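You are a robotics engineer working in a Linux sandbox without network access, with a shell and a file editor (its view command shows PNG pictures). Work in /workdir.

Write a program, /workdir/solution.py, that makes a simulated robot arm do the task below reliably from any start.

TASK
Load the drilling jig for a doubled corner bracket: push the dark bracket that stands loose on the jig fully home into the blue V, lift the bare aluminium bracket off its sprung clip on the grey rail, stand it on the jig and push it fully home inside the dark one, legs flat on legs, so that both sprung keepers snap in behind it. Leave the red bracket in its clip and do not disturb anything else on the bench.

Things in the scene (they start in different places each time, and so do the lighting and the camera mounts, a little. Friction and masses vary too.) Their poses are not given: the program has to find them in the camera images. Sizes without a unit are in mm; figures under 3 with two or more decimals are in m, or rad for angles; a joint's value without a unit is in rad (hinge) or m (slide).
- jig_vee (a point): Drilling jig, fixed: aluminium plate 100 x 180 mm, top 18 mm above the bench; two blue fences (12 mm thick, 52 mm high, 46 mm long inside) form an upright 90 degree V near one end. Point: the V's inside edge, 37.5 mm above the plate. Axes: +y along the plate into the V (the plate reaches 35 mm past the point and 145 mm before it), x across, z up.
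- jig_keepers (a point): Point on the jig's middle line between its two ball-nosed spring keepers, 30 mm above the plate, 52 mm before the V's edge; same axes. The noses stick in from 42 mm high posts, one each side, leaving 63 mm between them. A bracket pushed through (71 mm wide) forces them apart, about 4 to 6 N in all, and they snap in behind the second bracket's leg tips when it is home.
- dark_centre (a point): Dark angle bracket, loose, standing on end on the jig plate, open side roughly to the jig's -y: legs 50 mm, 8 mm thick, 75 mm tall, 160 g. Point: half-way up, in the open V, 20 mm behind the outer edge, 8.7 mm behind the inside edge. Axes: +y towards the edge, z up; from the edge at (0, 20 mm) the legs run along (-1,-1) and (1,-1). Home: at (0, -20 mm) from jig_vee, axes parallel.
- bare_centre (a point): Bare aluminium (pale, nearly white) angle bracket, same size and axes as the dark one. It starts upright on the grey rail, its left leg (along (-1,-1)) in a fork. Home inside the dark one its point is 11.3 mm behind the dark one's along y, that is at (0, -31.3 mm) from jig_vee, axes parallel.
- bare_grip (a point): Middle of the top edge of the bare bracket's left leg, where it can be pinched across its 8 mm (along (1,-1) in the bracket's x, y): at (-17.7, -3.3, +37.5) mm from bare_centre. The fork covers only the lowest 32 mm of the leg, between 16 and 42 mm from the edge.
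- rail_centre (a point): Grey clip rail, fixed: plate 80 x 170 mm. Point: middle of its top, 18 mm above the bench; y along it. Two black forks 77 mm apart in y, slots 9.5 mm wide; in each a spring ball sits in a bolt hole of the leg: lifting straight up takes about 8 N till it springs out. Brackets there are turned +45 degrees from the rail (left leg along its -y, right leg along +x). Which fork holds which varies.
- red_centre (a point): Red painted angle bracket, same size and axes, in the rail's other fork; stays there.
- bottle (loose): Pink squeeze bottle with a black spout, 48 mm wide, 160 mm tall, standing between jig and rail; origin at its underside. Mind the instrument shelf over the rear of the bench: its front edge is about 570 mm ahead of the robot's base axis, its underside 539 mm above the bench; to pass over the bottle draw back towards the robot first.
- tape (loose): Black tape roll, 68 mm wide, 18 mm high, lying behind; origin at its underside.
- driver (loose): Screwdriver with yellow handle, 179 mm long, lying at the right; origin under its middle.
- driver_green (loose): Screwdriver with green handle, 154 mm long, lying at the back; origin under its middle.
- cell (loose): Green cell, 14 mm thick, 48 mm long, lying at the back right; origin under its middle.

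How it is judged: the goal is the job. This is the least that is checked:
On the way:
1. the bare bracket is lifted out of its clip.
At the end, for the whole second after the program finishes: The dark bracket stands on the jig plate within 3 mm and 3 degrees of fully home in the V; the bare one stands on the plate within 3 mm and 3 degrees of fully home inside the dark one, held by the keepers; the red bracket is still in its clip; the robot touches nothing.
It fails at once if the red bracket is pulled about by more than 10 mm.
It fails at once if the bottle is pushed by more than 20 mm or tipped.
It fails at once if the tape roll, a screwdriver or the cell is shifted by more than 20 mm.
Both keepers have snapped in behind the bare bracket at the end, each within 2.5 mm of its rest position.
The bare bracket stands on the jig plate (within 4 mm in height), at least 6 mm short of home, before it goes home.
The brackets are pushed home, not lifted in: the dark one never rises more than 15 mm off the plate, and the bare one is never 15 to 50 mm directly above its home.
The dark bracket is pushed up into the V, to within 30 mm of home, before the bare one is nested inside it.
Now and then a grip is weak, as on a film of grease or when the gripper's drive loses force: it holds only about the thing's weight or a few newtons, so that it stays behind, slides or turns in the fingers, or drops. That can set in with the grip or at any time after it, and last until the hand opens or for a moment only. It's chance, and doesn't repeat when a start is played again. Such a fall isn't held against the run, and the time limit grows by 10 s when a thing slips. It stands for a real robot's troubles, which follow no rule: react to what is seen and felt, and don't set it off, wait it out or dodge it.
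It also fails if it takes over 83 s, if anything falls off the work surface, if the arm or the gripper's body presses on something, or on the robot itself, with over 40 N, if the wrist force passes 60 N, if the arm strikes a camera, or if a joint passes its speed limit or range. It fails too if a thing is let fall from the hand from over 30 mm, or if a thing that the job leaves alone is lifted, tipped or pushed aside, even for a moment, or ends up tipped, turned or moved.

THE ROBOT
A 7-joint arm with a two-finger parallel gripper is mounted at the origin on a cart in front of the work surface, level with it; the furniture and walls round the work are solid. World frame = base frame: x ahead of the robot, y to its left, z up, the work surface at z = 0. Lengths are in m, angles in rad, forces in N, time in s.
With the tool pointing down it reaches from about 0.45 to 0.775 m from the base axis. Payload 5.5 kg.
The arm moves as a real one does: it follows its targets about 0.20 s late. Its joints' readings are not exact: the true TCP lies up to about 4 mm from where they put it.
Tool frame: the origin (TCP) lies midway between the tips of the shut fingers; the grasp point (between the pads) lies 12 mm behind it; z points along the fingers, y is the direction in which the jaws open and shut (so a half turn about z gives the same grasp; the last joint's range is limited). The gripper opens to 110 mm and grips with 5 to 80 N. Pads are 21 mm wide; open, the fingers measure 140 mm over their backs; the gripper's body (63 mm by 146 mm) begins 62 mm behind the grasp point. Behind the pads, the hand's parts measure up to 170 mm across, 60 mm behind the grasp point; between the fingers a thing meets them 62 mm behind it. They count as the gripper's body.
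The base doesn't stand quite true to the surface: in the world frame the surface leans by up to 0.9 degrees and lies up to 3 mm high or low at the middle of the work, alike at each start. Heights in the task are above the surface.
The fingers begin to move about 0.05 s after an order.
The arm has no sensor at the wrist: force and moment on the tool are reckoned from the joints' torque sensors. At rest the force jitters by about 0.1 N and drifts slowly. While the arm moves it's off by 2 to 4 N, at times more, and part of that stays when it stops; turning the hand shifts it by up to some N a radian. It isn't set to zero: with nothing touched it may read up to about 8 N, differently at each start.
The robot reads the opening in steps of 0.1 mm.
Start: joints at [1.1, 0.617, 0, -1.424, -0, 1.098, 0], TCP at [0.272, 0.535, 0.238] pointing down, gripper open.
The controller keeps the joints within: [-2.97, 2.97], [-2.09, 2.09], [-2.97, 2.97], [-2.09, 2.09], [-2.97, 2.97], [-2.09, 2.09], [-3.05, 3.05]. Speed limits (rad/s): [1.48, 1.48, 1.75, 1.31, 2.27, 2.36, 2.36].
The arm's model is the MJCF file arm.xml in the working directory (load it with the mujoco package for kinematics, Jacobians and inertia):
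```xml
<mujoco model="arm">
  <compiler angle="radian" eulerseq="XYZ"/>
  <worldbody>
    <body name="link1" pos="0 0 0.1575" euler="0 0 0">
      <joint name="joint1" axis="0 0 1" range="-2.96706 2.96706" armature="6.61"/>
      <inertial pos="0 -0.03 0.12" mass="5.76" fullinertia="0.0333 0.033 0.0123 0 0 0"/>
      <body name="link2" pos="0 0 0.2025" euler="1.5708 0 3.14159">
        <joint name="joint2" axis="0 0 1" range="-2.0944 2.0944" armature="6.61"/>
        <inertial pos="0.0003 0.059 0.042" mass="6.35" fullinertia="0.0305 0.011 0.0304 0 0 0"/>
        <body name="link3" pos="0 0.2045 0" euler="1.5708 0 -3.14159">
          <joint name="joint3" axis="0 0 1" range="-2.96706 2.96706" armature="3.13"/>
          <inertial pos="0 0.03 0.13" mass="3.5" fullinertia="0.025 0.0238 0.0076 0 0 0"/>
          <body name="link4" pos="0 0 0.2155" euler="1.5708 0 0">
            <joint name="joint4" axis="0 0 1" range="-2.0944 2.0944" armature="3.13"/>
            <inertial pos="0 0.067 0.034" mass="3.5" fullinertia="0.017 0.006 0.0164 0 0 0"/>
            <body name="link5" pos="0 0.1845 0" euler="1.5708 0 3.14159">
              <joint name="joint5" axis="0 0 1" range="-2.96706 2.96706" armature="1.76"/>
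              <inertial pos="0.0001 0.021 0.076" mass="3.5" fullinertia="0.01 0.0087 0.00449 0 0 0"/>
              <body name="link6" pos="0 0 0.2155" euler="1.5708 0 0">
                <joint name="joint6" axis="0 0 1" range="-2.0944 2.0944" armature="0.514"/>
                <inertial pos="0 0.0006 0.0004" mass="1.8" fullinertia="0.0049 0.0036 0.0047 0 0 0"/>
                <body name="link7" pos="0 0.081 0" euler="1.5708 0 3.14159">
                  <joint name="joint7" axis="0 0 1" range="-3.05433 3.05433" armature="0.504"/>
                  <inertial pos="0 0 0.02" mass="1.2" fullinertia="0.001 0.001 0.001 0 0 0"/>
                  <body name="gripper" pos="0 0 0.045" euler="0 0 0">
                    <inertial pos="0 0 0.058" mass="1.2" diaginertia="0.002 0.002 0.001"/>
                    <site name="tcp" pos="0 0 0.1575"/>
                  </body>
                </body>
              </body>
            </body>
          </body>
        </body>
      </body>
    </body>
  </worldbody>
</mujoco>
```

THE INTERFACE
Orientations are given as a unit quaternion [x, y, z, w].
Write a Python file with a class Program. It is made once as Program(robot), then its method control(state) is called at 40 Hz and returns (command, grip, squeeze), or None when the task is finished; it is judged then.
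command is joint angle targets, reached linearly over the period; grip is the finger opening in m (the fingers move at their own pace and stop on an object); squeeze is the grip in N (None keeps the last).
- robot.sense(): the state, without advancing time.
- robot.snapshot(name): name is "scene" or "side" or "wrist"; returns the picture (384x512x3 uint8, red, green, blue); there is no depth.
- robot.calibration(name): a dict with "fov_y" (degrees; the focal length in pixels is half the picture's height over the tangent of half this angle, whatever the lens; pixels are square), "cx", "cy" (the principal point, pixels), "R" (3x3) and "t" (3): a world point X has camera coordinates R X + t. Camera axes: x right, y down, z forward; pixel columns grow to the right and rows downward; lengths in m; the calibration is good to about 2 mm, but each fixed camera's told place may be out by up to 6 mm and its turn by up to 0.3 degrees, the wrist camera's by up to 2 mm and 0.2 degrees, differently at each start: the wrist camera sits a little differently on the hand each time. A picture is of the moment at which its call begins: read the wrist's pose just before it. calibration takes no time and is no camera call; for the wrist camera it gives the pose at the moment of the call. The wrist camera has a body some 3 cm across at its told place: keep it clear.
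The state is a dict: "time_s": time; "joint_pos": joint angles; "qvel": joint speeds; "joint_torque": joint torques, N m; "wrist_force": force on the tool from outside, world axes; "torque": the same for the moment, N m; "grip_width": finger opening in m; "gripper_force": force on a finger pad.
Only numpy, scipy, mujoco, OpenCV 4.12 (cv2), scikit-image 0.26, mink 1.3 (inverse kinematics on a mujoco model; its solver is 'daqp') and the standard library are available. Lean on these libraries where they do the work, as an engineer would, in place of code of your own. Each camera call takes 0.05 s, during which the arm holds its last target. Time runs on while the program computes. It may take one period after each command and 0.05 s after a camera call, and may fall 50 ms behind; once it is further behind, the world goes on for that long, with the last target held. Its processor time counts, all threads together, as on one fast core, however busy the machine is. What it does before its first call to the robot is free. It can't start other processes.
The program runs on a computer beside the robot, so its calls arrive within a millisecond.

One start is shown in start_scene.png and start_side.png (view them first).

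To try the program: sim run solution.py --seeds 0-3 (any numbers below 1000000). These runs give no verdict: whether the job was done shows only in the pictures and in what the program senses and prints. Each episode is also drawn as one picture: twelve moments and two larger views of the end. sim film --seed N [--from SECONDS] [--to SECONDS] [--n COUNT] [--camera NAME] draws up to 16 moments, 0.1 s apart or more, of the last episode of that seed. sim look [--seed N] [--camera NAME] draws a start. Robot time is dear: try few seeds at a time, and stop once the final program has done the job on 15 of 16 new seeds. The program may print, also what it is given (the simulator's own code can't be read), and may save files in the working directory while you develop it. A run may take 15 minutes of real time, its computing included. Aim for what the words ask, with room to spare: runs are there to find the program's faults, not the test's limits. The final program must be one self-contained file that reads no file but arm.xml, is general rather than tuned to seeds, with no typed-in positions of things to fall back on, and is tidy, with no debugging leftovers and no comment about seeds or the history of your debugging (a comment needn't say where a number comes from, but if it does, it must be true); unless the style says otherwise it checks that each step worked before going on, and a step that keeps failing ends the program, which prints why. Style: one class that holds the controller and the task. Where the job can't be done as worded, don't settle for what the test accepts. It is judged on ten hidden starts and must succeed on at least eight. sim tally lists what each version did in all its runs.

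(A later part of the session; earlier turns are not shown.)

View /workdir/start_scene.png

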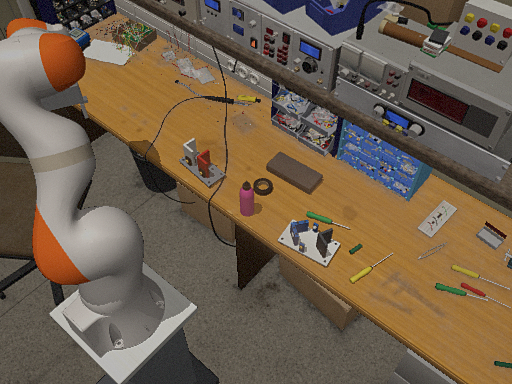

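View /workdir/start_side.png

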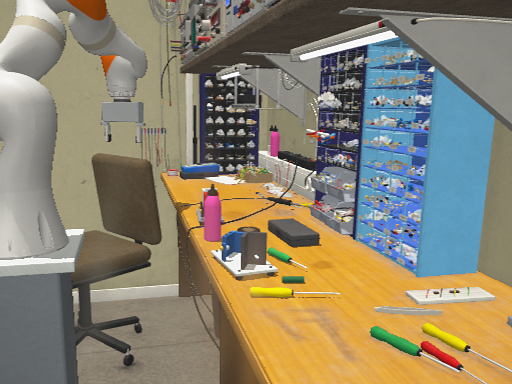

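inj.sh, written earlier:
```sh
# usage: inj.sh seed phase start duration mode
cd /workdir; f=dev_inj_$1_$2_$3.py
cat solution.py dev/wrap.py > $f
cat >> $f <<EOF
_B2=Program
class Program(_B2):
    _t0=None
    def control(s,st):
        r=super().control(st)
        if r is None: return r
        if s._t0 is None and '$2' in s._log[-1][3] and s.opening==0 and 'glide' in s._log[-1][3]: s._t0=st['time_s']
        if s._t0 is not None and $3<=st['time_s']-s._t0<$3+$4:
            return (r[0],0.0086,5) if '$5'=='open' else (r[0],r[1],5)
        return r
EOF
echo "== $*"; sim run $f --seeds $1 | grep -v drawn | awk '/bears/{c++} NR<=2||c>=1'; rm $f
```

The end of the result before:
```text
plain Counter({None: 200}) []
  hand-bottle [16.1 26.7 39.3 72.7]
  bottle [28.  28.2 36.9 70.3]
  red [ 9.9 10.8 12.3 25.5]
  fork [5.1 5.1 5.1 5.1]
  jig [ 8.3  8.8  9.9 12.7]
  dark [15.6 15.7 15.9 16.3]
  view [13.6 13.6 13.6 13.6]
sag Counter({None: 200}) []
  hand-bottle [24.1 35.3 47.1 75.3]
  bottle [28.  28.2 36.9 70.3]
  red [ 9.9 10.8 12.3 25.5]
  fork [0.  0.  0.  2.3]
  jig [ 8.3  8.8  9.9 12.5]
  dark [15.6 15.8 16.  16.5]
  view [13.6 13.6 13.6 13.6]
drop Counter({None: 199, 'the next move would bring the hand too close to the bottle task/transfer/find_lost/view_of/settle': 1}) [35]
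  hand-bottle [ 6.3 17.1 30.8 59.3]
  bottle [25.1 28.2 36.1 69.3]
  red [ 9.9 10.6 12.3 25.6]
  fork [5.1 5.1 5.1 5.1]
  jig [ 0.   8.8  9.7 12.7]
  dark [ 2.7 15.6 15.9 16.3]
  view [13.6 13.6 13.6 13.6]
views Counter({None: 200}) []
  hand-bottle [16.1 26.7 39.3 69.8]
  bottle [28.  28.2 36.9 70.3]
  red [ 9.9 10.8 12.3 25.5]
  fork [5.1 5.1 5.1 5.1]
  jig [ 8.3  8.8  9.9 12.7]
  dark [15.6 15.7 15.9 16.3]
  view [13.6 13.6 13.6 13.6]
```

```bash
cd /workdir; cat solution.py; awk 'length>120' solution.py
```

```bash
cd /workdir; sed -i "s/ | awk .*; rm/; rm/" dev/inj.sh; sh dev/inj.sh 16 carry 1.7 0.4 open > o1 & sh dev/inj.sh 21 carry 1.1 0.4 open > o3 & sh dev/inj.sh 22 carry 2.9 0.4 open > o4 & wait; cat o1 o3 o4
```

```text
"""Load a drilling jig with a dark and a bare angle bracket, nested in its V.

Poses are 4x4 matrices. A bracket's frame has its origin at the foot of its outer edge, x along
the left leg, y along the right leg and z up. The jig's frame is that of a bracket at home in
the V. The hand's heading is the direction from its axis to the wrist camera.
"""
import cv2
import mink
import mujoco
import numpy as np
from scipy.optimize import least_squares
from scipy.spatial.transform import Rotation

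MM = 1e-3
DT = 1 / 40
UP = np.array([0.0, 0.0, 1.0])
JOINT_SPEED = 0.7 * np.array([1.48, 1.48, 1.75, 1.31, 2.27, 2.36, 2.36])
JOINT_RANGE = np.array([2.97, 2.09, 2.97, 2.09, 2.97, 2.09, 3.05]) - 0.03
SHELF_EDGE = np.array([0.570, 0.539])   # x and z of its lower front edge
SHELF_CLEARANCE = np.r_[np.full(39, 0.068), 0.100]   # along the forearm's axis, ending at the wrist
PLATE, TALL, LEG, THICK = 18 * MM, 75 * MM, 50 * MM, 8 * MM
FORK_PITCH, FORK_HEIGHT = 77 * MM, 32 * MM
BOTTLE_RADIUS, BOTTLE_SHOULDER, SPOUT_RADIUS, SPOUT_TOP = 24 * MM, 140 * MM, 14 * MM, 165 * MM
FINGER_WIDTH, FINGER_THICK = 21 * MM, 15 * MM
OUTWARD = np.array([1.0, 1.0, 0.0]) / np.sqrt(2)   # out of a V, along its middle line

GRIP_DEPTH = 37 * MM                    # fingertips below the bracket's top
PUSH_HEIGHT = 22 * MM                   # fingertips above the plate
CARRY_HEIGHT = 37 * MM                  # bracket's foot above the bench
MAX_MAKE_UP = 22 * MM                   # the shelf lets the hand rise this much for a slipped bracket
STAGING = 40 * MM                       # the bare bracket is stood this far short of home
SEAT_FORCE = 10.0                       # N on each leg
FIRM, LIGHT = 80.0, 6.0                 # N; a light grip lets the bracket slide on touching down
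TRIES = 4

# How far a fit may stray from its guess: mm along, and degrees about, the shape's own axes.
FREE = (20, 20, 20, 15, 15, 15)
NEARLY_LEVEL = (20, 20, 4, 0.5, 0.5, 20)
LEVEL = (20, 20, 0, 0, 0, 20)
IN_JAWS = (3, 0.3, 10, 0.2, 3, 0.2)


def pose(p=(0, 0, 0), yaw=0.0, R=None):
    T = np.eye(4)
    T[:3, :3] = Rotation.from_rotvec(yaw * UP).as_matrix() if R is None else R
    T[:3, 3] = p
    return T


def apply(T, X):
    return np.asarray(X) @ T[:3, :3].T + T[:3, 3]


def inv(T):
    return pose(-T[:3, :3].T @ T[:3, 3], R=T[:3, :3].T)


def heading(T):
    return np.arctan2(T[1, 0], T[0, 0])


def turn(T):
    return Rotation.from_matrix(T[:3, :3]).as_rotvec()


def lean(T):
    return np.degrees(np.arccos(min(T[2, 2], 1.0)))


def raised(T, height):
    return pose(height * UP) @ T


def turned(T, pivot, rotvec):
    return pose(pivot, R=Rotation.from_rotvec(rotvec).as_matrix()) @ pose(-pivot) @ T


def hand_down(p, psi, pitch=0.0):
    """The hand pointing down with heading psi, its fingertips swung out to that side by pitch."""
    return pose(p, R=Rotation.from_euler("ZY", [psi, np.pi - pitch]).as_matrix())


def prism(outline, z0, z1, rects, step, T=np.eye(4)):
    """A shape, sizes in mm: points on its edges, their directions, and the boxes that fill it."""
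    low = np.array([[*corner, z0] for corner in outline], float)
    high = low + (z1 - z0) * UP
    points, along = [], []
    for a, b in [*zip(low, np.roll(low, 1, 0)), *zip(high, np.roll(high, 1, 0)), *zip(low, high)]:
        length = np.linalg.norm(b - a)
        n = int(length / step)
        points += [a + (b - a) * (i + 0.5) / n for i in range(n)]
        along += [(b - a) / length] * n
    return dict(points=apply(T, np.reshape(points, (-1, 3)) * MM),
                along=np.reshape(along, (-1, 3)) @ T[:3, :3].T,
                boxes=[(T, np.array([x0, y0, z0]) * MM, np.array([x1, y1, z1]) * MM)
                       for x0, x1, y0, y1 in rects])


def block(x0, x1, y0, y1, z0, z1, step=np.inf, T=np.eye(4)):
    return prism([(x0, y0), (x1, y0), (x1, y1), (x0, y1)], z0, z1, [(x0, x1, y0, y1)], step, T)


def angle(outer, inner, tip, height, step):
    a, b, c = outer, inner, tip
    return prism([(a, a), (c, a), (c, b), (b, b), (b, c), (a, c)], 0, height,
                 [(a, c, a, b), (a, b, a, c)], step)


def join(*shapes):
    return dict(points=np.vstack([s["points"] for s in shapes]),
                along=np.vstack([s["along"] for s in shapes]),
                boxes=[box for s in shapes for box in s["boxes"]])


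def boxes_at(shape, T):
    return [(T @ B, low, high) for B, low, high in shape["boxes"]]


def hand_shape(opening):
    """The pads' edges, and the fingers and palm as far as they hide things from the camera."""
    h = opening / MM / 2
    return join(block(-10.5, 10.5, h, h + 3, -26, 0, 1.5), block(-10.5, 10.5, -h - 3, -h, -26, 0, 1.5),
                block(-10.5, 10.5, h + 3, h + 15, -74, 0), block(-10.5, 10.5, -h - 15, -h - 3, -74, 0),
                block(-23, 23, -73, 73, -130, -74))


JIG_AXES = pose(yaw=0.75 * np.pi)       # x across the plate, y along it into the V
BRACKET = angle(0, 8, 50, 75, 2.5)
JIG = join(angle(-12, 0, 46, 52, 3), block(-50, 50, -145, 35, -8, 0, 5, JIG_AXES),
           block(-58, -31, -60, -44, 20, 43, T=JIG_AXES), block(31, 58, -60, -44, 20, 43, T=JIG_AXES))
FORK = block(15, 43, -14, 18, 0, 33)
HAND_HULL = join(block(-32, 32, -85, 85, -130, -72, 8), block(-88, -56, -31, 1, -154, -122, 8),
                 block(-11, 11, -30, 30, -72, 0, 8))["points"]
MIDDLE = np.array([0.016, 0.016, TALL / 2])
DARK_HOME, BARE_HOME = pose(), pose([THICK, THICK, 0])
# Hand poses in a bracket's frame. The pinch is on the left leg, so close to the right leg that the
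# bracket cannot turn far in a weak grip. The shut fingers nest in its inside corner in two ways.
PINCH = hand_down([THICK + FINGER_WIDTH / 2 + 1.3 * MM, THICK / 2, TALL - GRIP_DEPTH], np.pi)
NESTS = (hand_down([THICK + FINGER_WIDTH / 2, THICK + FINGER_THICK, PUSH_HEIGHT], np.pi),
         hand_down([THICK + FINGER_THICK, THICK + FINGER_WIDTH / 2, PUSH_HEIGHT], np.pi / 2))


class Program:
    def __init__(self, robot):
        self.robot = robot
        model = mujoco.MjModel.from_xml_path("arm.xml")
        self.arm = mink.Configuration(model)
        self.reach = mink.FrameTask("tcp", "site", 1.0, 1.0)
        self.elbow_up = mink.PostureTask(model, cost=[0, 0, 0.02, 0, 0, 0, 0])
        self.elbow_up.set_target(np.zeros(7))
        self.state = robot.sense()
        self.joints = np.array(self.state["joint_pos"])
        self.target = self.tool_pose(self.joints)
        self.opening, self.squeeze = 0.110, FIRM
        self.eye_offset = np.zeros(3)
        self.bottle = self.jig = self.dark = self.red = self.clip = None
        self.steps = self.task()

    def control(self, state):
        self.state = state
        try:
            next(self.steps)
        except StopIteration:
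            return None
        except RuntimeError as reason:
            print(f"Stopped at {state['time_s']:.1f} s: {reason}")
            return None
        return self.joints, self.opening, self.squeeze

    def say(self, text):
        print(f"{self.state['time_s']:5.1f} s  {text}")

    # ---- the task

    def task(self):
        self.calibrate_eye()
        vee, red = self.survey()
        dark = yield from self.find_jig(vee)
        self.dark = yield from self.seat("dark", dark, DARK_HOME)
        yield from self.find_clip(red)
        bare = yield from self.transfer(self.clip)
        yield from self.seat("bare", bare, BARE_HOME)
        self.say("the jig is loaded")

    def fixtures(self):
        """The boxes of all things found so far that stay where they are."""
        things = [(JIG, self.jig), (BRACKET, self.dark), (BRACKET, self.red), (FORK, self.red), (FORK, self.clip)]
        return [box for shape, T in things if T is not None for box in boxes_at(shape, T)]

    def survey(self):
        """Rough places of the blue V, the red bracket and the bottle, from the scene camera."""
        view = self.look("scene")
        h, s, v = cv2.split(cv2.cvtColor(view["image"], cv2.COLOR_RGB2HSV))
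        vee = self.blob(view, (h > 100) & (h < 125) & (s > 70) & (v > 45), 0.055, "blue V")
        red = self.blob(view, ((h < 5) | (h > 175)) & (s > 140) & (v > 45), 0.065, "red bracket")
        self.bottle = self.blob(view, (h > 150) & (h < 172) & (s > 90) & (v > 50), 0.058, "bottle")
        return vee, red

    def find_jig(self, vee):
        """Locate the jig, and return the pose of the dark bracket on it."""
        guess = pose([vee[0], vee[1] + 0.015, PLATE], -0.75 * np.pi)
        views = []
        self.jig = yield from self.find("jig", JIG, guess, 0.030, 30, NEARLY_LEVEL, (-0.02, -0.07, 0.03), views)
        guess = self.jig @ pose(0.075 * OUTWARD)
        return (yield from self.find("dark bracket", BRACKET, guess, 0.030, 36, LEVEL, (-0.05, 0.05), views))

    def find_clip(self, red):
        """Locate the red bracket, then the bare one in the fork before or behind it."""
        guess = pose([red[0] - 0.015, red[1] + 0.015, PLATE], -0.5 * np.pi)
        views = []
        self.red = yield from self.find("red bracket", BRACKET, guess, 0.030, 30, NEARLY_LEVEL, (0, 0.04, -0.04), views)
        forks = [self.red @ pose([side * FORK_PITCH, 0, 0]) for side in (1, -1)]
        guess = max(forks, key=lambda fork: self.search(views[-1], BRACKET, fork, 0.003, 3)[0][0])
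        views.append((yield from self.view_of(apply(guess, MIDDLE), 0)))
        self.clip = yield from self.find("bare bracket", BRACKET, guess, 0.003, 3, NEARLY_LEVEL, (-0.04, 0.04), views)

    # ---- pushing a bracket home

    def seat(self, name, bracket, home):
        """Push a bracket that stands on the jig until it is both felt and seen to be at home."""
        for _ in range(TRIES):
            bears, bracket = yield from self.push(bracket, self.jig @ home)
            views = []
            bracket = yield from self.find(f"{name} bracket", BRACKET, bracket, 0.006, 6, LEVEL,
                                           (-0.03, -0.07, 0.02), views)
            jig, _ = self.refine(views, JIG, self.jig, LEVEL, boxes_at(BRACKET, bracket))
            error = inv(jig @ home) @ bracket
            gap, skew = np.linalg.norm(error[:2, 3]), abs(np.degrees(heading(error)))
            self.say(f"{name} bracket {'bears on' if bears else 'does not bear on'} both legs, "
                     f"{gap / MM:.1f} mm and {skew:.1f} degrees from home")
            if bears and gap < 1.2 * MM and skew < 1.5:
                return bracket
        raise RuntimeError(f"the {name} bracket does not go home")

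    def push(self, bracket, home):
        """Nest the shut fingers in the bracket's corner and slide it into the V.

        Returns whether both legs came to bear, and where the fingers left the bracket.
        """
        self.opening, self.squeeze = 0.0, FIRM
        nest = max(NESTS, key=lambda nest: min(self.bottle_gap(T @ nest) for T in (bracket, home)))
        start = bracket @ pose(5 * MM * OUTWARD) @ nest
        yield from self.travel(raised(start, TALL - PUSH_HEIGHT + 0.015))
        yield from self.settle(0.2)
        yield from self.move(start, speed=0.10)
        yield from self.settle()
        zero = self.force()
        short = (inv(home) @ bracket)[:3, 3] @ OUTWARD
        route = [home @ pose(d * OUTWARD) @ nest for d in (0.028, 0.016) if d < short - 0.008]
        if not (yield from self.glide([bracket @ nest, *route], 0.04, 18, zero)):
            yield from self.glide([home @ pose(2 * MM * OUTWARD) @ nest], 0.02, 18, zero)
        yield from self.settle(0.2)
        bears = yield from self.press(home[:3, :2].T, SEAT_FORCE, zero)
        bracket = self.target @ inv(nest)
        yield from self.glide([bracket @ pose(5 * MM * OUTWARD) @ nest], 0.04, 35, zero)
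        yield from self.settle(0.1)
        yield from self.rise(home[2, 3] + TALL + 0.020)
        return bears, bracket

    # ---- bringing the bare bracket over

    def transfer(self, bare):
        """Get the bare bracket standing on the jig before the keepers, picking it up again if it is lost."""
        stand = self.jig @ BARE_HOME @ pose(STAGING * OUTWARD)
        for _ in range(TRIES):
            seen = None
            held = yield from self.pick(bare)
            if held is not None:
                held = yield from self.carry(held, stand)
                bare = self.target @ inv(PINCH)
            if held is not None:
                yield from self.set_down(held, stand)
            yield from self.let_go()
            if held is not None:
                seen = yield from self.inspect(BRACKET, stand, 0.009, 9, LEVEL, (-0.07, 0.05), [])
            bare = (yield from self.find_lost(bare)) if seen is None else seen
            error = inv(stand) @ bare
            across, along, height = apply(inv(JIG_AXES), error[:3, 3])
            if (abs(across) < 0.012 and -0.045 < along < 0.020 and abs(height) < 0.006
                    and abs(heading(error)) < 0.35 and lean(error) < 3):
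                self.say("the bare bracket stands on the jig")
                return stand @ pose(error[:3, 3] * [1, 1, 0], heading(error))
        raise RuntimeError("the bare bracket does not get to the jig")

    def pick(self, bare):
        """Pinch the bracket and lift it clear; returns its pose in the hand, or None if it stayed."""
        clipped = np.linalg.norm((bare - self.clip)[:2, 3]) < 0.010
        clear = (self.clip[2, 3] + FORK_HEIGHT if clipped else self.foot(bare) + 0.020) + 0.008
        self.opening, self.squeeze = 0.028, FIRM
        beside = bare @ pose([4 * MM, 0, 0])
        yield from self.travel(beside @ raised(PINCH, GRIP_DEPTH + 0.012))
        yield from self.settle(0.2)
        yield from self.move(beside @ raised(PINCH, 0.008), bare @ PINCH, speed=0.08)
        yield from self.settle()
        zero = self.force()
        self.opening = 0.0
        yield from self.settle(0.3)
        held = inv(PINCH)
        for _ in range(TRIES):
            yield from self.glide([raised(self.target, clear - self.foot(self.target @ held))], 0.07, 35, zero)
            yield from self.settle(0.25)
            held = yield from self.in_hand()
            if held is None:
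                self.say("the bare bracket stayed behind")
                return None
            if self.foot(self.target @ held) > clear - 0.004:
                self.say("the bare bracket is lifted")
                return held
            if self.sag(held) > GRIP_DEPTH / 2:
                break
        self.say("the bare bracket slides in the fingers; putting it back")
        yield from self.set_down(held, bare)
        return None

    def route(self, here, stand):
        """Hand poses for a low carry to above stand, in a lane behind the bottle and the fixtures.

        In the lane the hand heads away from the robot, so that its narrow side passes the bottle.
        """
        end = raised(stand @ PINCH, CARRY_HEIGHT - PLATE)
        entry = pose(stand[:3, :3] @ OUTWARD * 0.020) @ end
        turn_in = entry[1, 3] - 0.030
        low, high = sorted([here[1], turn_in])
        corners = [apply(self.red, [0, LEG, 0]), self.bottle + [BOTTLE_RADIUS + 0.015, 0, 0],
< truncated lines 325-441 >
... hull = apply(tool, HAND_HULL)
        hull = hull[hull[:, 2] < SPOUT_TOP]
        radius = np.where(hull[:, 2] < BOTTLE_SHOULDER, BOTTLE_RADIUS, SPOUT_RADIUS)
        return (np.linalg.norm((hull - self.bottle)[:, :2], axis=1) - radius).min(initial=np.inf)

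    def check_room(self, joints):
        if (abs(joints) > JOINT_RANGE).any():
            raise RuntimeError("the next move is out of a joint's range")
        if self.bottle_gap(self.tool_pose(joints)) < 0.004:
            raise RuntimeError("the next move would bring the hand too close to the bottle")
        elbow, wrist = (self.arm.data.body(name).xpos[[0, 2]] for name in ("link4", "link6"))
        forearm = np.linspace(elbow, wrist, len(SHELF_CLEARANCE))
        if (np.linalg.norm(np.maximum(SHELF_EDGE - forearm, 0), axis=1) < SHELF_CLEARANCE).any():
            raise RuntimeError("the next move would bring the arm too close to the shelf")

    def force(self):
        return np.array(self.state["wrist_force"])

    def plan(self, poses, speed):
        """Joint targets along straight lines with rounded corners, and the poses left at each."""
        path, times, arrivals, A = [self.joints], [0.0], [], self.target
        for B in poses:
            shift, spin = B[:3, 3] - A[:3, 3], turn(inv(A) @ B)
            n = int(max(np.linalg.norm(shift) / 0.012, np.linalg.norm(spin) / 0.08)) + 1
            for u in np.arange(1, n + 1) / n:
                R = A[:3, :3] @ Rotation.from_rotvec(u * spin).as_matrix()
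                path.append(self.solve(pose(A[:3, 3] + u * shift, R=R), path[-1]))
                self.check_room(path[-1])
                times.append(times[-1] + max(np.linalg.norm(shift) / n / speed,
                                             *(abs(path[-1] - path[-2]) / JOINT_SPEED), 1e-6))
            arrivals.append(times[-1])
            A = B
        ramp = np.hanning(int(8 + 30 * speed))[1:-1]
        ticks = np.arange(2 - len(ramp), times[-1] / DT + len(ramp)) * DT

        def smooth(values):
            return np.convolve(values, ramp / ramp.sum(), "valid")

        targets = np.transpose([smooth(np.interp(ticks, times, q)) for q in np.transpose(path)])
        return targets, len(poses) - np.searchsorted(arrivals[:-1], smooth(ticks) - 0.1)

    def glide(self, poses, speed, limit, zero=None, held=None):
        """Go through the poses, and return how many of them were not reached.

        Halts if the force changes by limit or a pinched bracket is lost. Given the bracket's pose
        in the hand, it also halts when the grip weakens or the bracket is seen to slip.
        """
        targets, left = self.plan(poses, speed)
        zero = self.force() if zero is None else zero
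        pinched, grip, i = self.pinching(), self.state["gripper_force"], 0
        while i < len(targets):
            self.joints = targets[i]
            yield
            joints = np.array(self.state["joint_pos"])
            watch = held is not None and i % 8 == 6
            if np.linalg.norm(self.force() - zero) > limit:
                self.joints = joints
            elif (pinched and self.state["grip_width"] < THICK / 2
                  or held is not None and self.state["gripper_force"] < grip / 2
                  or watch and self.seen_to_slip(held)):
                self.joints = (joints + self.joints) / 2    # stops without a jolt
            else:
                i += 3 if watch else 1      # a picture takes two periods
                continue
            self.target = self.tool_pose(self.joints)
            return left[i]
        self.joints, self.target = targets[-1], poses[-1]
        return 0

    def move(self, *poses, speed=0.40):
        if (yield from self.glide(poses, speed, 25)):
            raise RuntimeError("the hand touched something on a free move")

    def settle(self, seconds=0.4):
        for _ in range(round(seconds / DT)):
            yield

    def rise(self, z):
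        if z > self.target[2, 3]:
            yield from self.move(raised(self.target, z - self.target[2, 3]), speed=0.20)
            yield from self.settle(0.1)

    def press(self, axes, wanted, zero):
        """Creep until the reaction along each of the axes is the wanted force; False if it never is."""
        start, calm = self.target[:3, 3], 0
        for _ in range(round(5 / DT)):
            error = axes @ (self.force() - zero) - wanted
            calm = calm + 1 if abs(error).max() < 2.0 else 0
            if calm > 3 or np.linalg.norm(self.target[:3, 3] - start) > 0.006:
                break
            self.target = pose(np.clip(error * 0.2 * MM, -0.003, 0.003) @ axes * DT) @ self.target
            self.joints = self.solve(self.target, self.joints)
            yield
        return calm > 3

    def travel(self, goal):
        """Move above the things on the bench, between the bottle below and the shelf above."""
        low, high = sorted([self.target, goal], key=lambda T: T[2, 3])
        start, end = self.target[1, 3] - self.bottle[1], goal[1, 3] - self.bottle[1]
        route = []
        if start * end < 0 and abs(end - start) > 0.15:
            route = [hand_down([0.45, self.bottle[1] + np.sign(start) * d, 0.200], 0) for d in (0.10, -0.10)]
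        elif low[2, 3] < 0.150 and high[2, 3] > 0.180:
            route = [pose([min(low[0, 3], 0.580), low[1, 3], 0.175], R=high[:3, :3])]
        yield from self.move(*route, goal)

    def view_of(self, spot, offset):
        """A wrist picture of a spot, offset along the bench; by the shelf or bottle the hand leans back."""
        y = spot[1] + offset + 0.015
        if spot[0] > 0.575 or abs(y - self.bottle[1]) < 0.075:
            yield from self.travel(hand_down([np.clip(spot[0] - 0.110, 0.49, 0.53), y, 0.200], 0, 0.28))
        else:
            yield from self.travel(hand_down([spot[0] - 0.060, y, 0.170], 0))
        yield from self.settle()
        return self.look()

    # ---- vision

    def look(self, camera="wrist"):
        state, lens = self.robot.sense(), self.robot.calibration(camera)
        image = self.robot.snapshot(camera)
        tool = self.tool_pose(state["joint_pos"])
        extrinsic = pose(lens["t"], R=np.array(lens["R"]))
        if camera == "wrist":
            extrinsic = extrinsic @ pose(tool[:3, :3] @ self.eye_offset)
        return dict(image=image, pixels=image.astype(np.float32), extrinsic=extrinsic, tool=tool,
                    focal=image.shape[0] / 2 / np.tan(np.radians(lens["fov_y"]) / 2),
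                    centre=np.array([lens["cx"], lens["cy"]]), opening=state["grip_width"],
                    hidden_by=boxes_at(hand_shape(state["grip_width"]), tool))

    def calibrate_eye(self):
        """Correct the wrist camera's place on the hand from where it sees the open pads."""
        view = dict(self.look(), hidden_by=[])
        seen, support = self.refine([view], hand_shape(view["opening"]), view["tool"],
                                    (3, 3, 3, 0, 0, 0.2), [], ranges=(6, 4, 3, 2, 2))
        if support < 0.4:
            raise RuntimeError("the wrist camera does not see the finger pads")
        self.eye_offset = (inv(view["tool"]) @ seen)[:3, 3]

    @staticmethod
    def project(view, X):
        Y = apply(view["extrinsic"], X)
        return view["focal"] * Y[..., :2] / Y[..., 2:] + view["centre"]

    @staticmethod
    def on_level(view, uv, z):
        camera = inv(view["extrinsic"])
        rays = np.column_stack([(uv - view["centre"]) / view["focal"], np.ones(len(uv))]) @ camera[:3, :3].T
        return camera[:3, 3] + rays * (z - camera[2, 3]) / rays[:, 2:]

    def blob(self, view, mask, z, name):
        """The middle of the densest patch of a colour on the front strip of the bench."""
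        X = self.on_level(view, np.argwhere(mask)[:, ::-1], z)
        X = X[(X[:, 0] > 0.40) & (X[:, 0] < 0.67) & (abs(X[:, 1]) < 0.48)]
        if len(X) < 25:
            raise RuntimeError(f"the {name} is not in sight")
        near = np.linalg.norm(X[:, None] - X[None], axis=2) < 0.070
        return X[near[near.sum(1).argmax()]].mean(0)

    def outline(self, view, shape, T, others):
        """The shape's visible edge points, their pixels and the edges' normals in the picture."""
        X = apply(T, shape["points"])
        uv = self.project(view, X)
        tangent = self.project(view, X + shape["along"] @ T[:3, :3].T * MM) - uv
        length = np.linalg.norm(tangent, axis=1)
        seen = (uv > 4).all(1) & (uv < np.array(view["image"].shape[1::-1]) - 5).all(1)
        seen &= length > 0.35 * MM * view["focal"] / apply(view["extrinsic"], X)[:, 2]
        eye = inv(view["extrinsic"])[:3, 3]
        for B, low, high in boxes_at(shape, T) + view["hidden_by"] + others:
            origin = apply(inv(B), eye)
            rays = apply(inv(B), X) - origin + 1e-12
            a, b = (low + 1e-4 - origin) / rays, (high - 1e-4 - origin) / rays
            enter, leave = np.minimum(a, b).max(1), np.maximum(a, b).min(1)
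            seen &= ~((enter < leave) & (enter < 1) & (leave > 0))
        return shape["points"][seen], uv[seen], tangent[seen, ::-1] * [1, -1] / length[seen, None]

    @staticmethod
    def edge_maps(view):
        """How much each pixel looks like an edge, for twelve directions of its normal."""
        if "edges" not in view:
            level = cv2.GaussianBlur(np.log(view["pixels"] + 30), (0, 0), 0.9)
            gx, gy = (cv2.Sobel(level, cv2.CV_32F, *order, scale=1 / 8) for order in ((1, 0), (0, 1)))
            xx, xy, yy = (cv2.transform(g, np.full((1, 3), 1 / 3)) for g in (gx * gx, gx * gy, gy * gy))
            slope = [np.sqrt(abs(np.cos(a) ** 2 * xx + np.sin(2 * a) * xy + np.sin(a) ** 2 * yy))
                     for a in np.linspace(0, np.pi, 12, endpoint=False, dtype=np.float32)]
            view["edges"] = np.array([cv2.GaussianBlur(np.clip((slope[i] - 1.5 * slope[i - 6]) / 0.03, 0, 1),
                                                       (0, 0), 1.0) for i in range(12)])
        return view["edges"]

    def search(self, view, shape, guess, reach, degrees, plane=np.eye(3), others=None, coarse=1):
        """Slide and turn a shape in a plane about a guess; (score, pose) pairs, best first."""
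        maps, E = self.edge_maps(view), view["extrinsic"]
        others = self.fixtures() if others is None else others
        if coarse > 1:
            maps = np.array([cv2.dilate(layer, None) for layer in maps])
        grid = np.arange(-reach, reach + 1e-9, 1.5 * MM * coarse)
        shifts = np.stack(np.meshgrid(grid, grid, [0]), -1).reshape(-1, 3) @ plane.T
        moved = (shifts @ E[:3, :3].T).astype(np.float32)[:, None]
        middle = apply(guess, shape["points"].mean(0))
        matches = []
        for yaw in np.radians(np.arange(-degrees, degrees + 1, 3 * coarse)):
            T = turned(guess, middle, yaw * plane[:, 2])
            points, _, normals = self.outline(view, shape, T, others)
            if len(points) < 20:
                matches.append((0.0, T))
                continue
            bins = np.round(np.arctan2(normals[::2, 1], normals[::2, 0]) * 12 / np.pi).astype(int) % 12
            Y = apply(E @ T, points[::2]).astype(np.float32) + moved
            u, v = (np.clip(Y[..., i] / Y[..., 2] * float(view["focal"]) + float(view["centre"][i] + 0.5),
                            0, maps.shape[2 - i] - 1).astype(int) for i in (0, 1))
            scores = maps[bins, v, u].mean(1)
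            matches.append((scores.max(), pose(shifts[scores.argmax()]) @ T))
        return sorted(matches, key=lambda match: -match[0])

    @staticmethod
    def nearest_edges(view, uv, normals, reach):
        """Sub-pixel distance along each normal to a colour edge, and a weight for its contrast."""
        s = np.arange(-reach - 1, reach + 1.01, 0.5)
        across = uv[:, None] + s[:, None] * normals[:, None]
        along = (normals[:, ::-1] * [1, -1])[:, None]
        profile = np.mean([cv2.remap(view["pixels"], (across + k * along).astype(np.float32), None, cv2.INTER_LINEAR)
                           for k in range(-2, 3)], axis=0)
        slope = np.linalg.norm(profile[:, 2:] - profile[:, :-2], axis=2)
        s, before, peak, after = s[2:-2], slope[:, :-2], slope[:, 1:-1], slope[:, 2:]
        merit = ((peak >= before) & (peak > after) & (peak > 5)) * np.sqrt(peak) * np.exp(-(s / reach) ** 2)
        best = np.arange(len(uv)), merit.argmax(1)
        before, peak, after = before[best], peak[best], after[best]
        offset = s[best[1]] + 0.25 * (before - after) / np.minimum(before - 2 * peak + after, -1e-6)
        return offset, (merit[best] > 0) * np.minimum(peak / 20, 1)

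    def refine(self, views, shape, guess, spread, others, ranges=(4, 3, 2, 2)):
        """Fit a pose to the pictures' edges; also returns the share of edge points that agree."""
        scale = np.array(spread) * np.repeat([MM, np.pi / 180], 3)
        middle = shape["points"].mean(0)

        def at(x):
            return guess @ turned(pose((x * scale)[:3]), middle, (x * scale)[3:])

        def misses(x):
            T = at(x)
            return np.concatenate([((self.project(view, apply(T, points)) - uv) * normals).sum(1)
                                   for view, points, uv, normals in outlines]) - offsets

        def cost(x):
            return np.concatenate([np.arcsinh(misses(x) * 6 / reach) * reach / 6 * weights, 0.5 * x])

        x = np.zeros(6)
        for reach in ranges:
            outlines = [(view, *self.outline(view, shape, at(x), others)) for view in views]
            outlines = [outline for outline in outlines if len(outline[1]) >= 30]
            if not outlines:
                return guess, 0.0
            offsets, weights = np.hstack([self.nearest_edges(view, uv, normals, reach)
                                          for view, _, uv, normals in outlines])
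            x = least_squares(cost, x, max_nfev=5).x
        return at(x), np.mean((abs(misses(x)) < 0.8) & (weights > 0))

    def inspect(self, shape, guess, reach, degrees, spread, offsets, views):
        """Add pictures from the offsets to views until the shape is found near the guess, or None."""
        offsets, best = list(offsets), (None, 0.0)
        while True:
            if views:
                matches = self.search(views[-1], shape, guess, reach, degrees)[:3]
                best = max([best] + [self.refine(views, shape, T, spread, self.fixtures()) for _, T in matches],
                           key=lambda fit: fit[1])
            if best[1] > 0.7 or not offsets:
                return best[0] if best[1] > 0.55 else None
            views.append((yield from self.view_of(apply(guess, MIDDLE), offsets.pop(0))))

    def find(self, name, shape, guess, reach, degrees, spread, offsets, views):
        T = yield from self.inspect(shape, guess, reach, degrees, spread, offsets, views)
        if T is None:
            raise RuntimeError(f"the {name} is not where it should be")
        return T
```

```text
== 16 carry 1.7 0.4 open
seed 16: ran (71.17 s, 8.04 s of it while the program computed)
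  peaks (forces smoothed over 0.04 s; joint_speed as a share of its limit): {'wrist_N': 14.21, 'joint_speed': 0.74}
  printed:
     13.3 s  dark bracket bears on both legs, 0.2 mm and 0.1 degrees from home
     21.1 s  the bare bracket is lifted
     23.1 s  the bare bracket fell from the fingers
     26.5 s  found the bare bracket 5 mm above the bench, leaning 0 degrees
     32.7 s  the bare bracket slides in the fingers; putting it back
     37.0 s  found the bare bracket 5 mm above the bench, leaning 0 degrees
     43.3 s  the bare bracket slides in the fingers; putting it back
     47.6 s  found the bare bracket 5 mm above the bench, leaning 0 degrees
     53.8 s  the bare bracket is lifted
     60.9 s  the bare bracket stands on the jig
     69.7 s  bare bracket bears on both legs, 0.1 mm and 0.2 degrees from home
     69.7 s  the jig is loaded
    supports 0.89 0.94 0.96 0.85 0.90+ 0.85 0.86
    /workdir/data/r_26320753.pkl
1 run
== 21 carry 1.1 0.4 open
seed 21: ran (38.23 s, 0.72 s of it while the program computed)
  peaks (forces smoothed over 0.04 s; joint_speed as a share of its limit): {'wrist_N': 13.81, 'joint_speed': 0.73}
  printed:
     12.5 s  dark bracket bears on both legs, 0.3 mm and 0.1 degrees from home
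     20.1 s  the bare bracket is lifted
     21.4 s  halted; the bare bracket hangs 25 mm low in the fingers
     21.8 s  halted; the bare bracket hangs 36 mm low in the fingers
     27.9 s  the bare bracket stands on the jig
     36.8 s  bare bracket bears on both legs, 0.4 mm and 0.1 degrees from home
     36.8 s  the jig is loaded
    supports 0.84 1.00 0.92 0.95 0.92+ 0.73 0.90
    /workdir/data/r_26292262.pkl
1 run
== 22 carry 2.9 0.4 open
seed 22: ran (37.92 s, 0.72 s of it while the program computed)
  peaks (forces smoothed over 0.04 s; joint_speed as a share of its limit): {'wrist_N': 13.22, 'joint_speed': 0.74}
  printed:
     12.1 s  dark bracket bears on both legs, 0.2 mm and 0.1 degrees from home
     19.9 s  the bare bracket is lifted
     23.0 s  halted; the bare bracket hangs 16 mm low in the fingers
     23.4 s  halted; the bare bracket hangs 17 mm low in the fingers
     28.1 s  the bare bracket stands on the jig
     36.5 s  bare bracket bears on both legs, 0.3 mm and 0.0 degrees from home
     36.5 s  the jig is loaded
    supports 1.00 0.97 0.99 0.95 0.91+ 0.85 0.95
    /workdir/data/r_26293515.pkl
1 run
```

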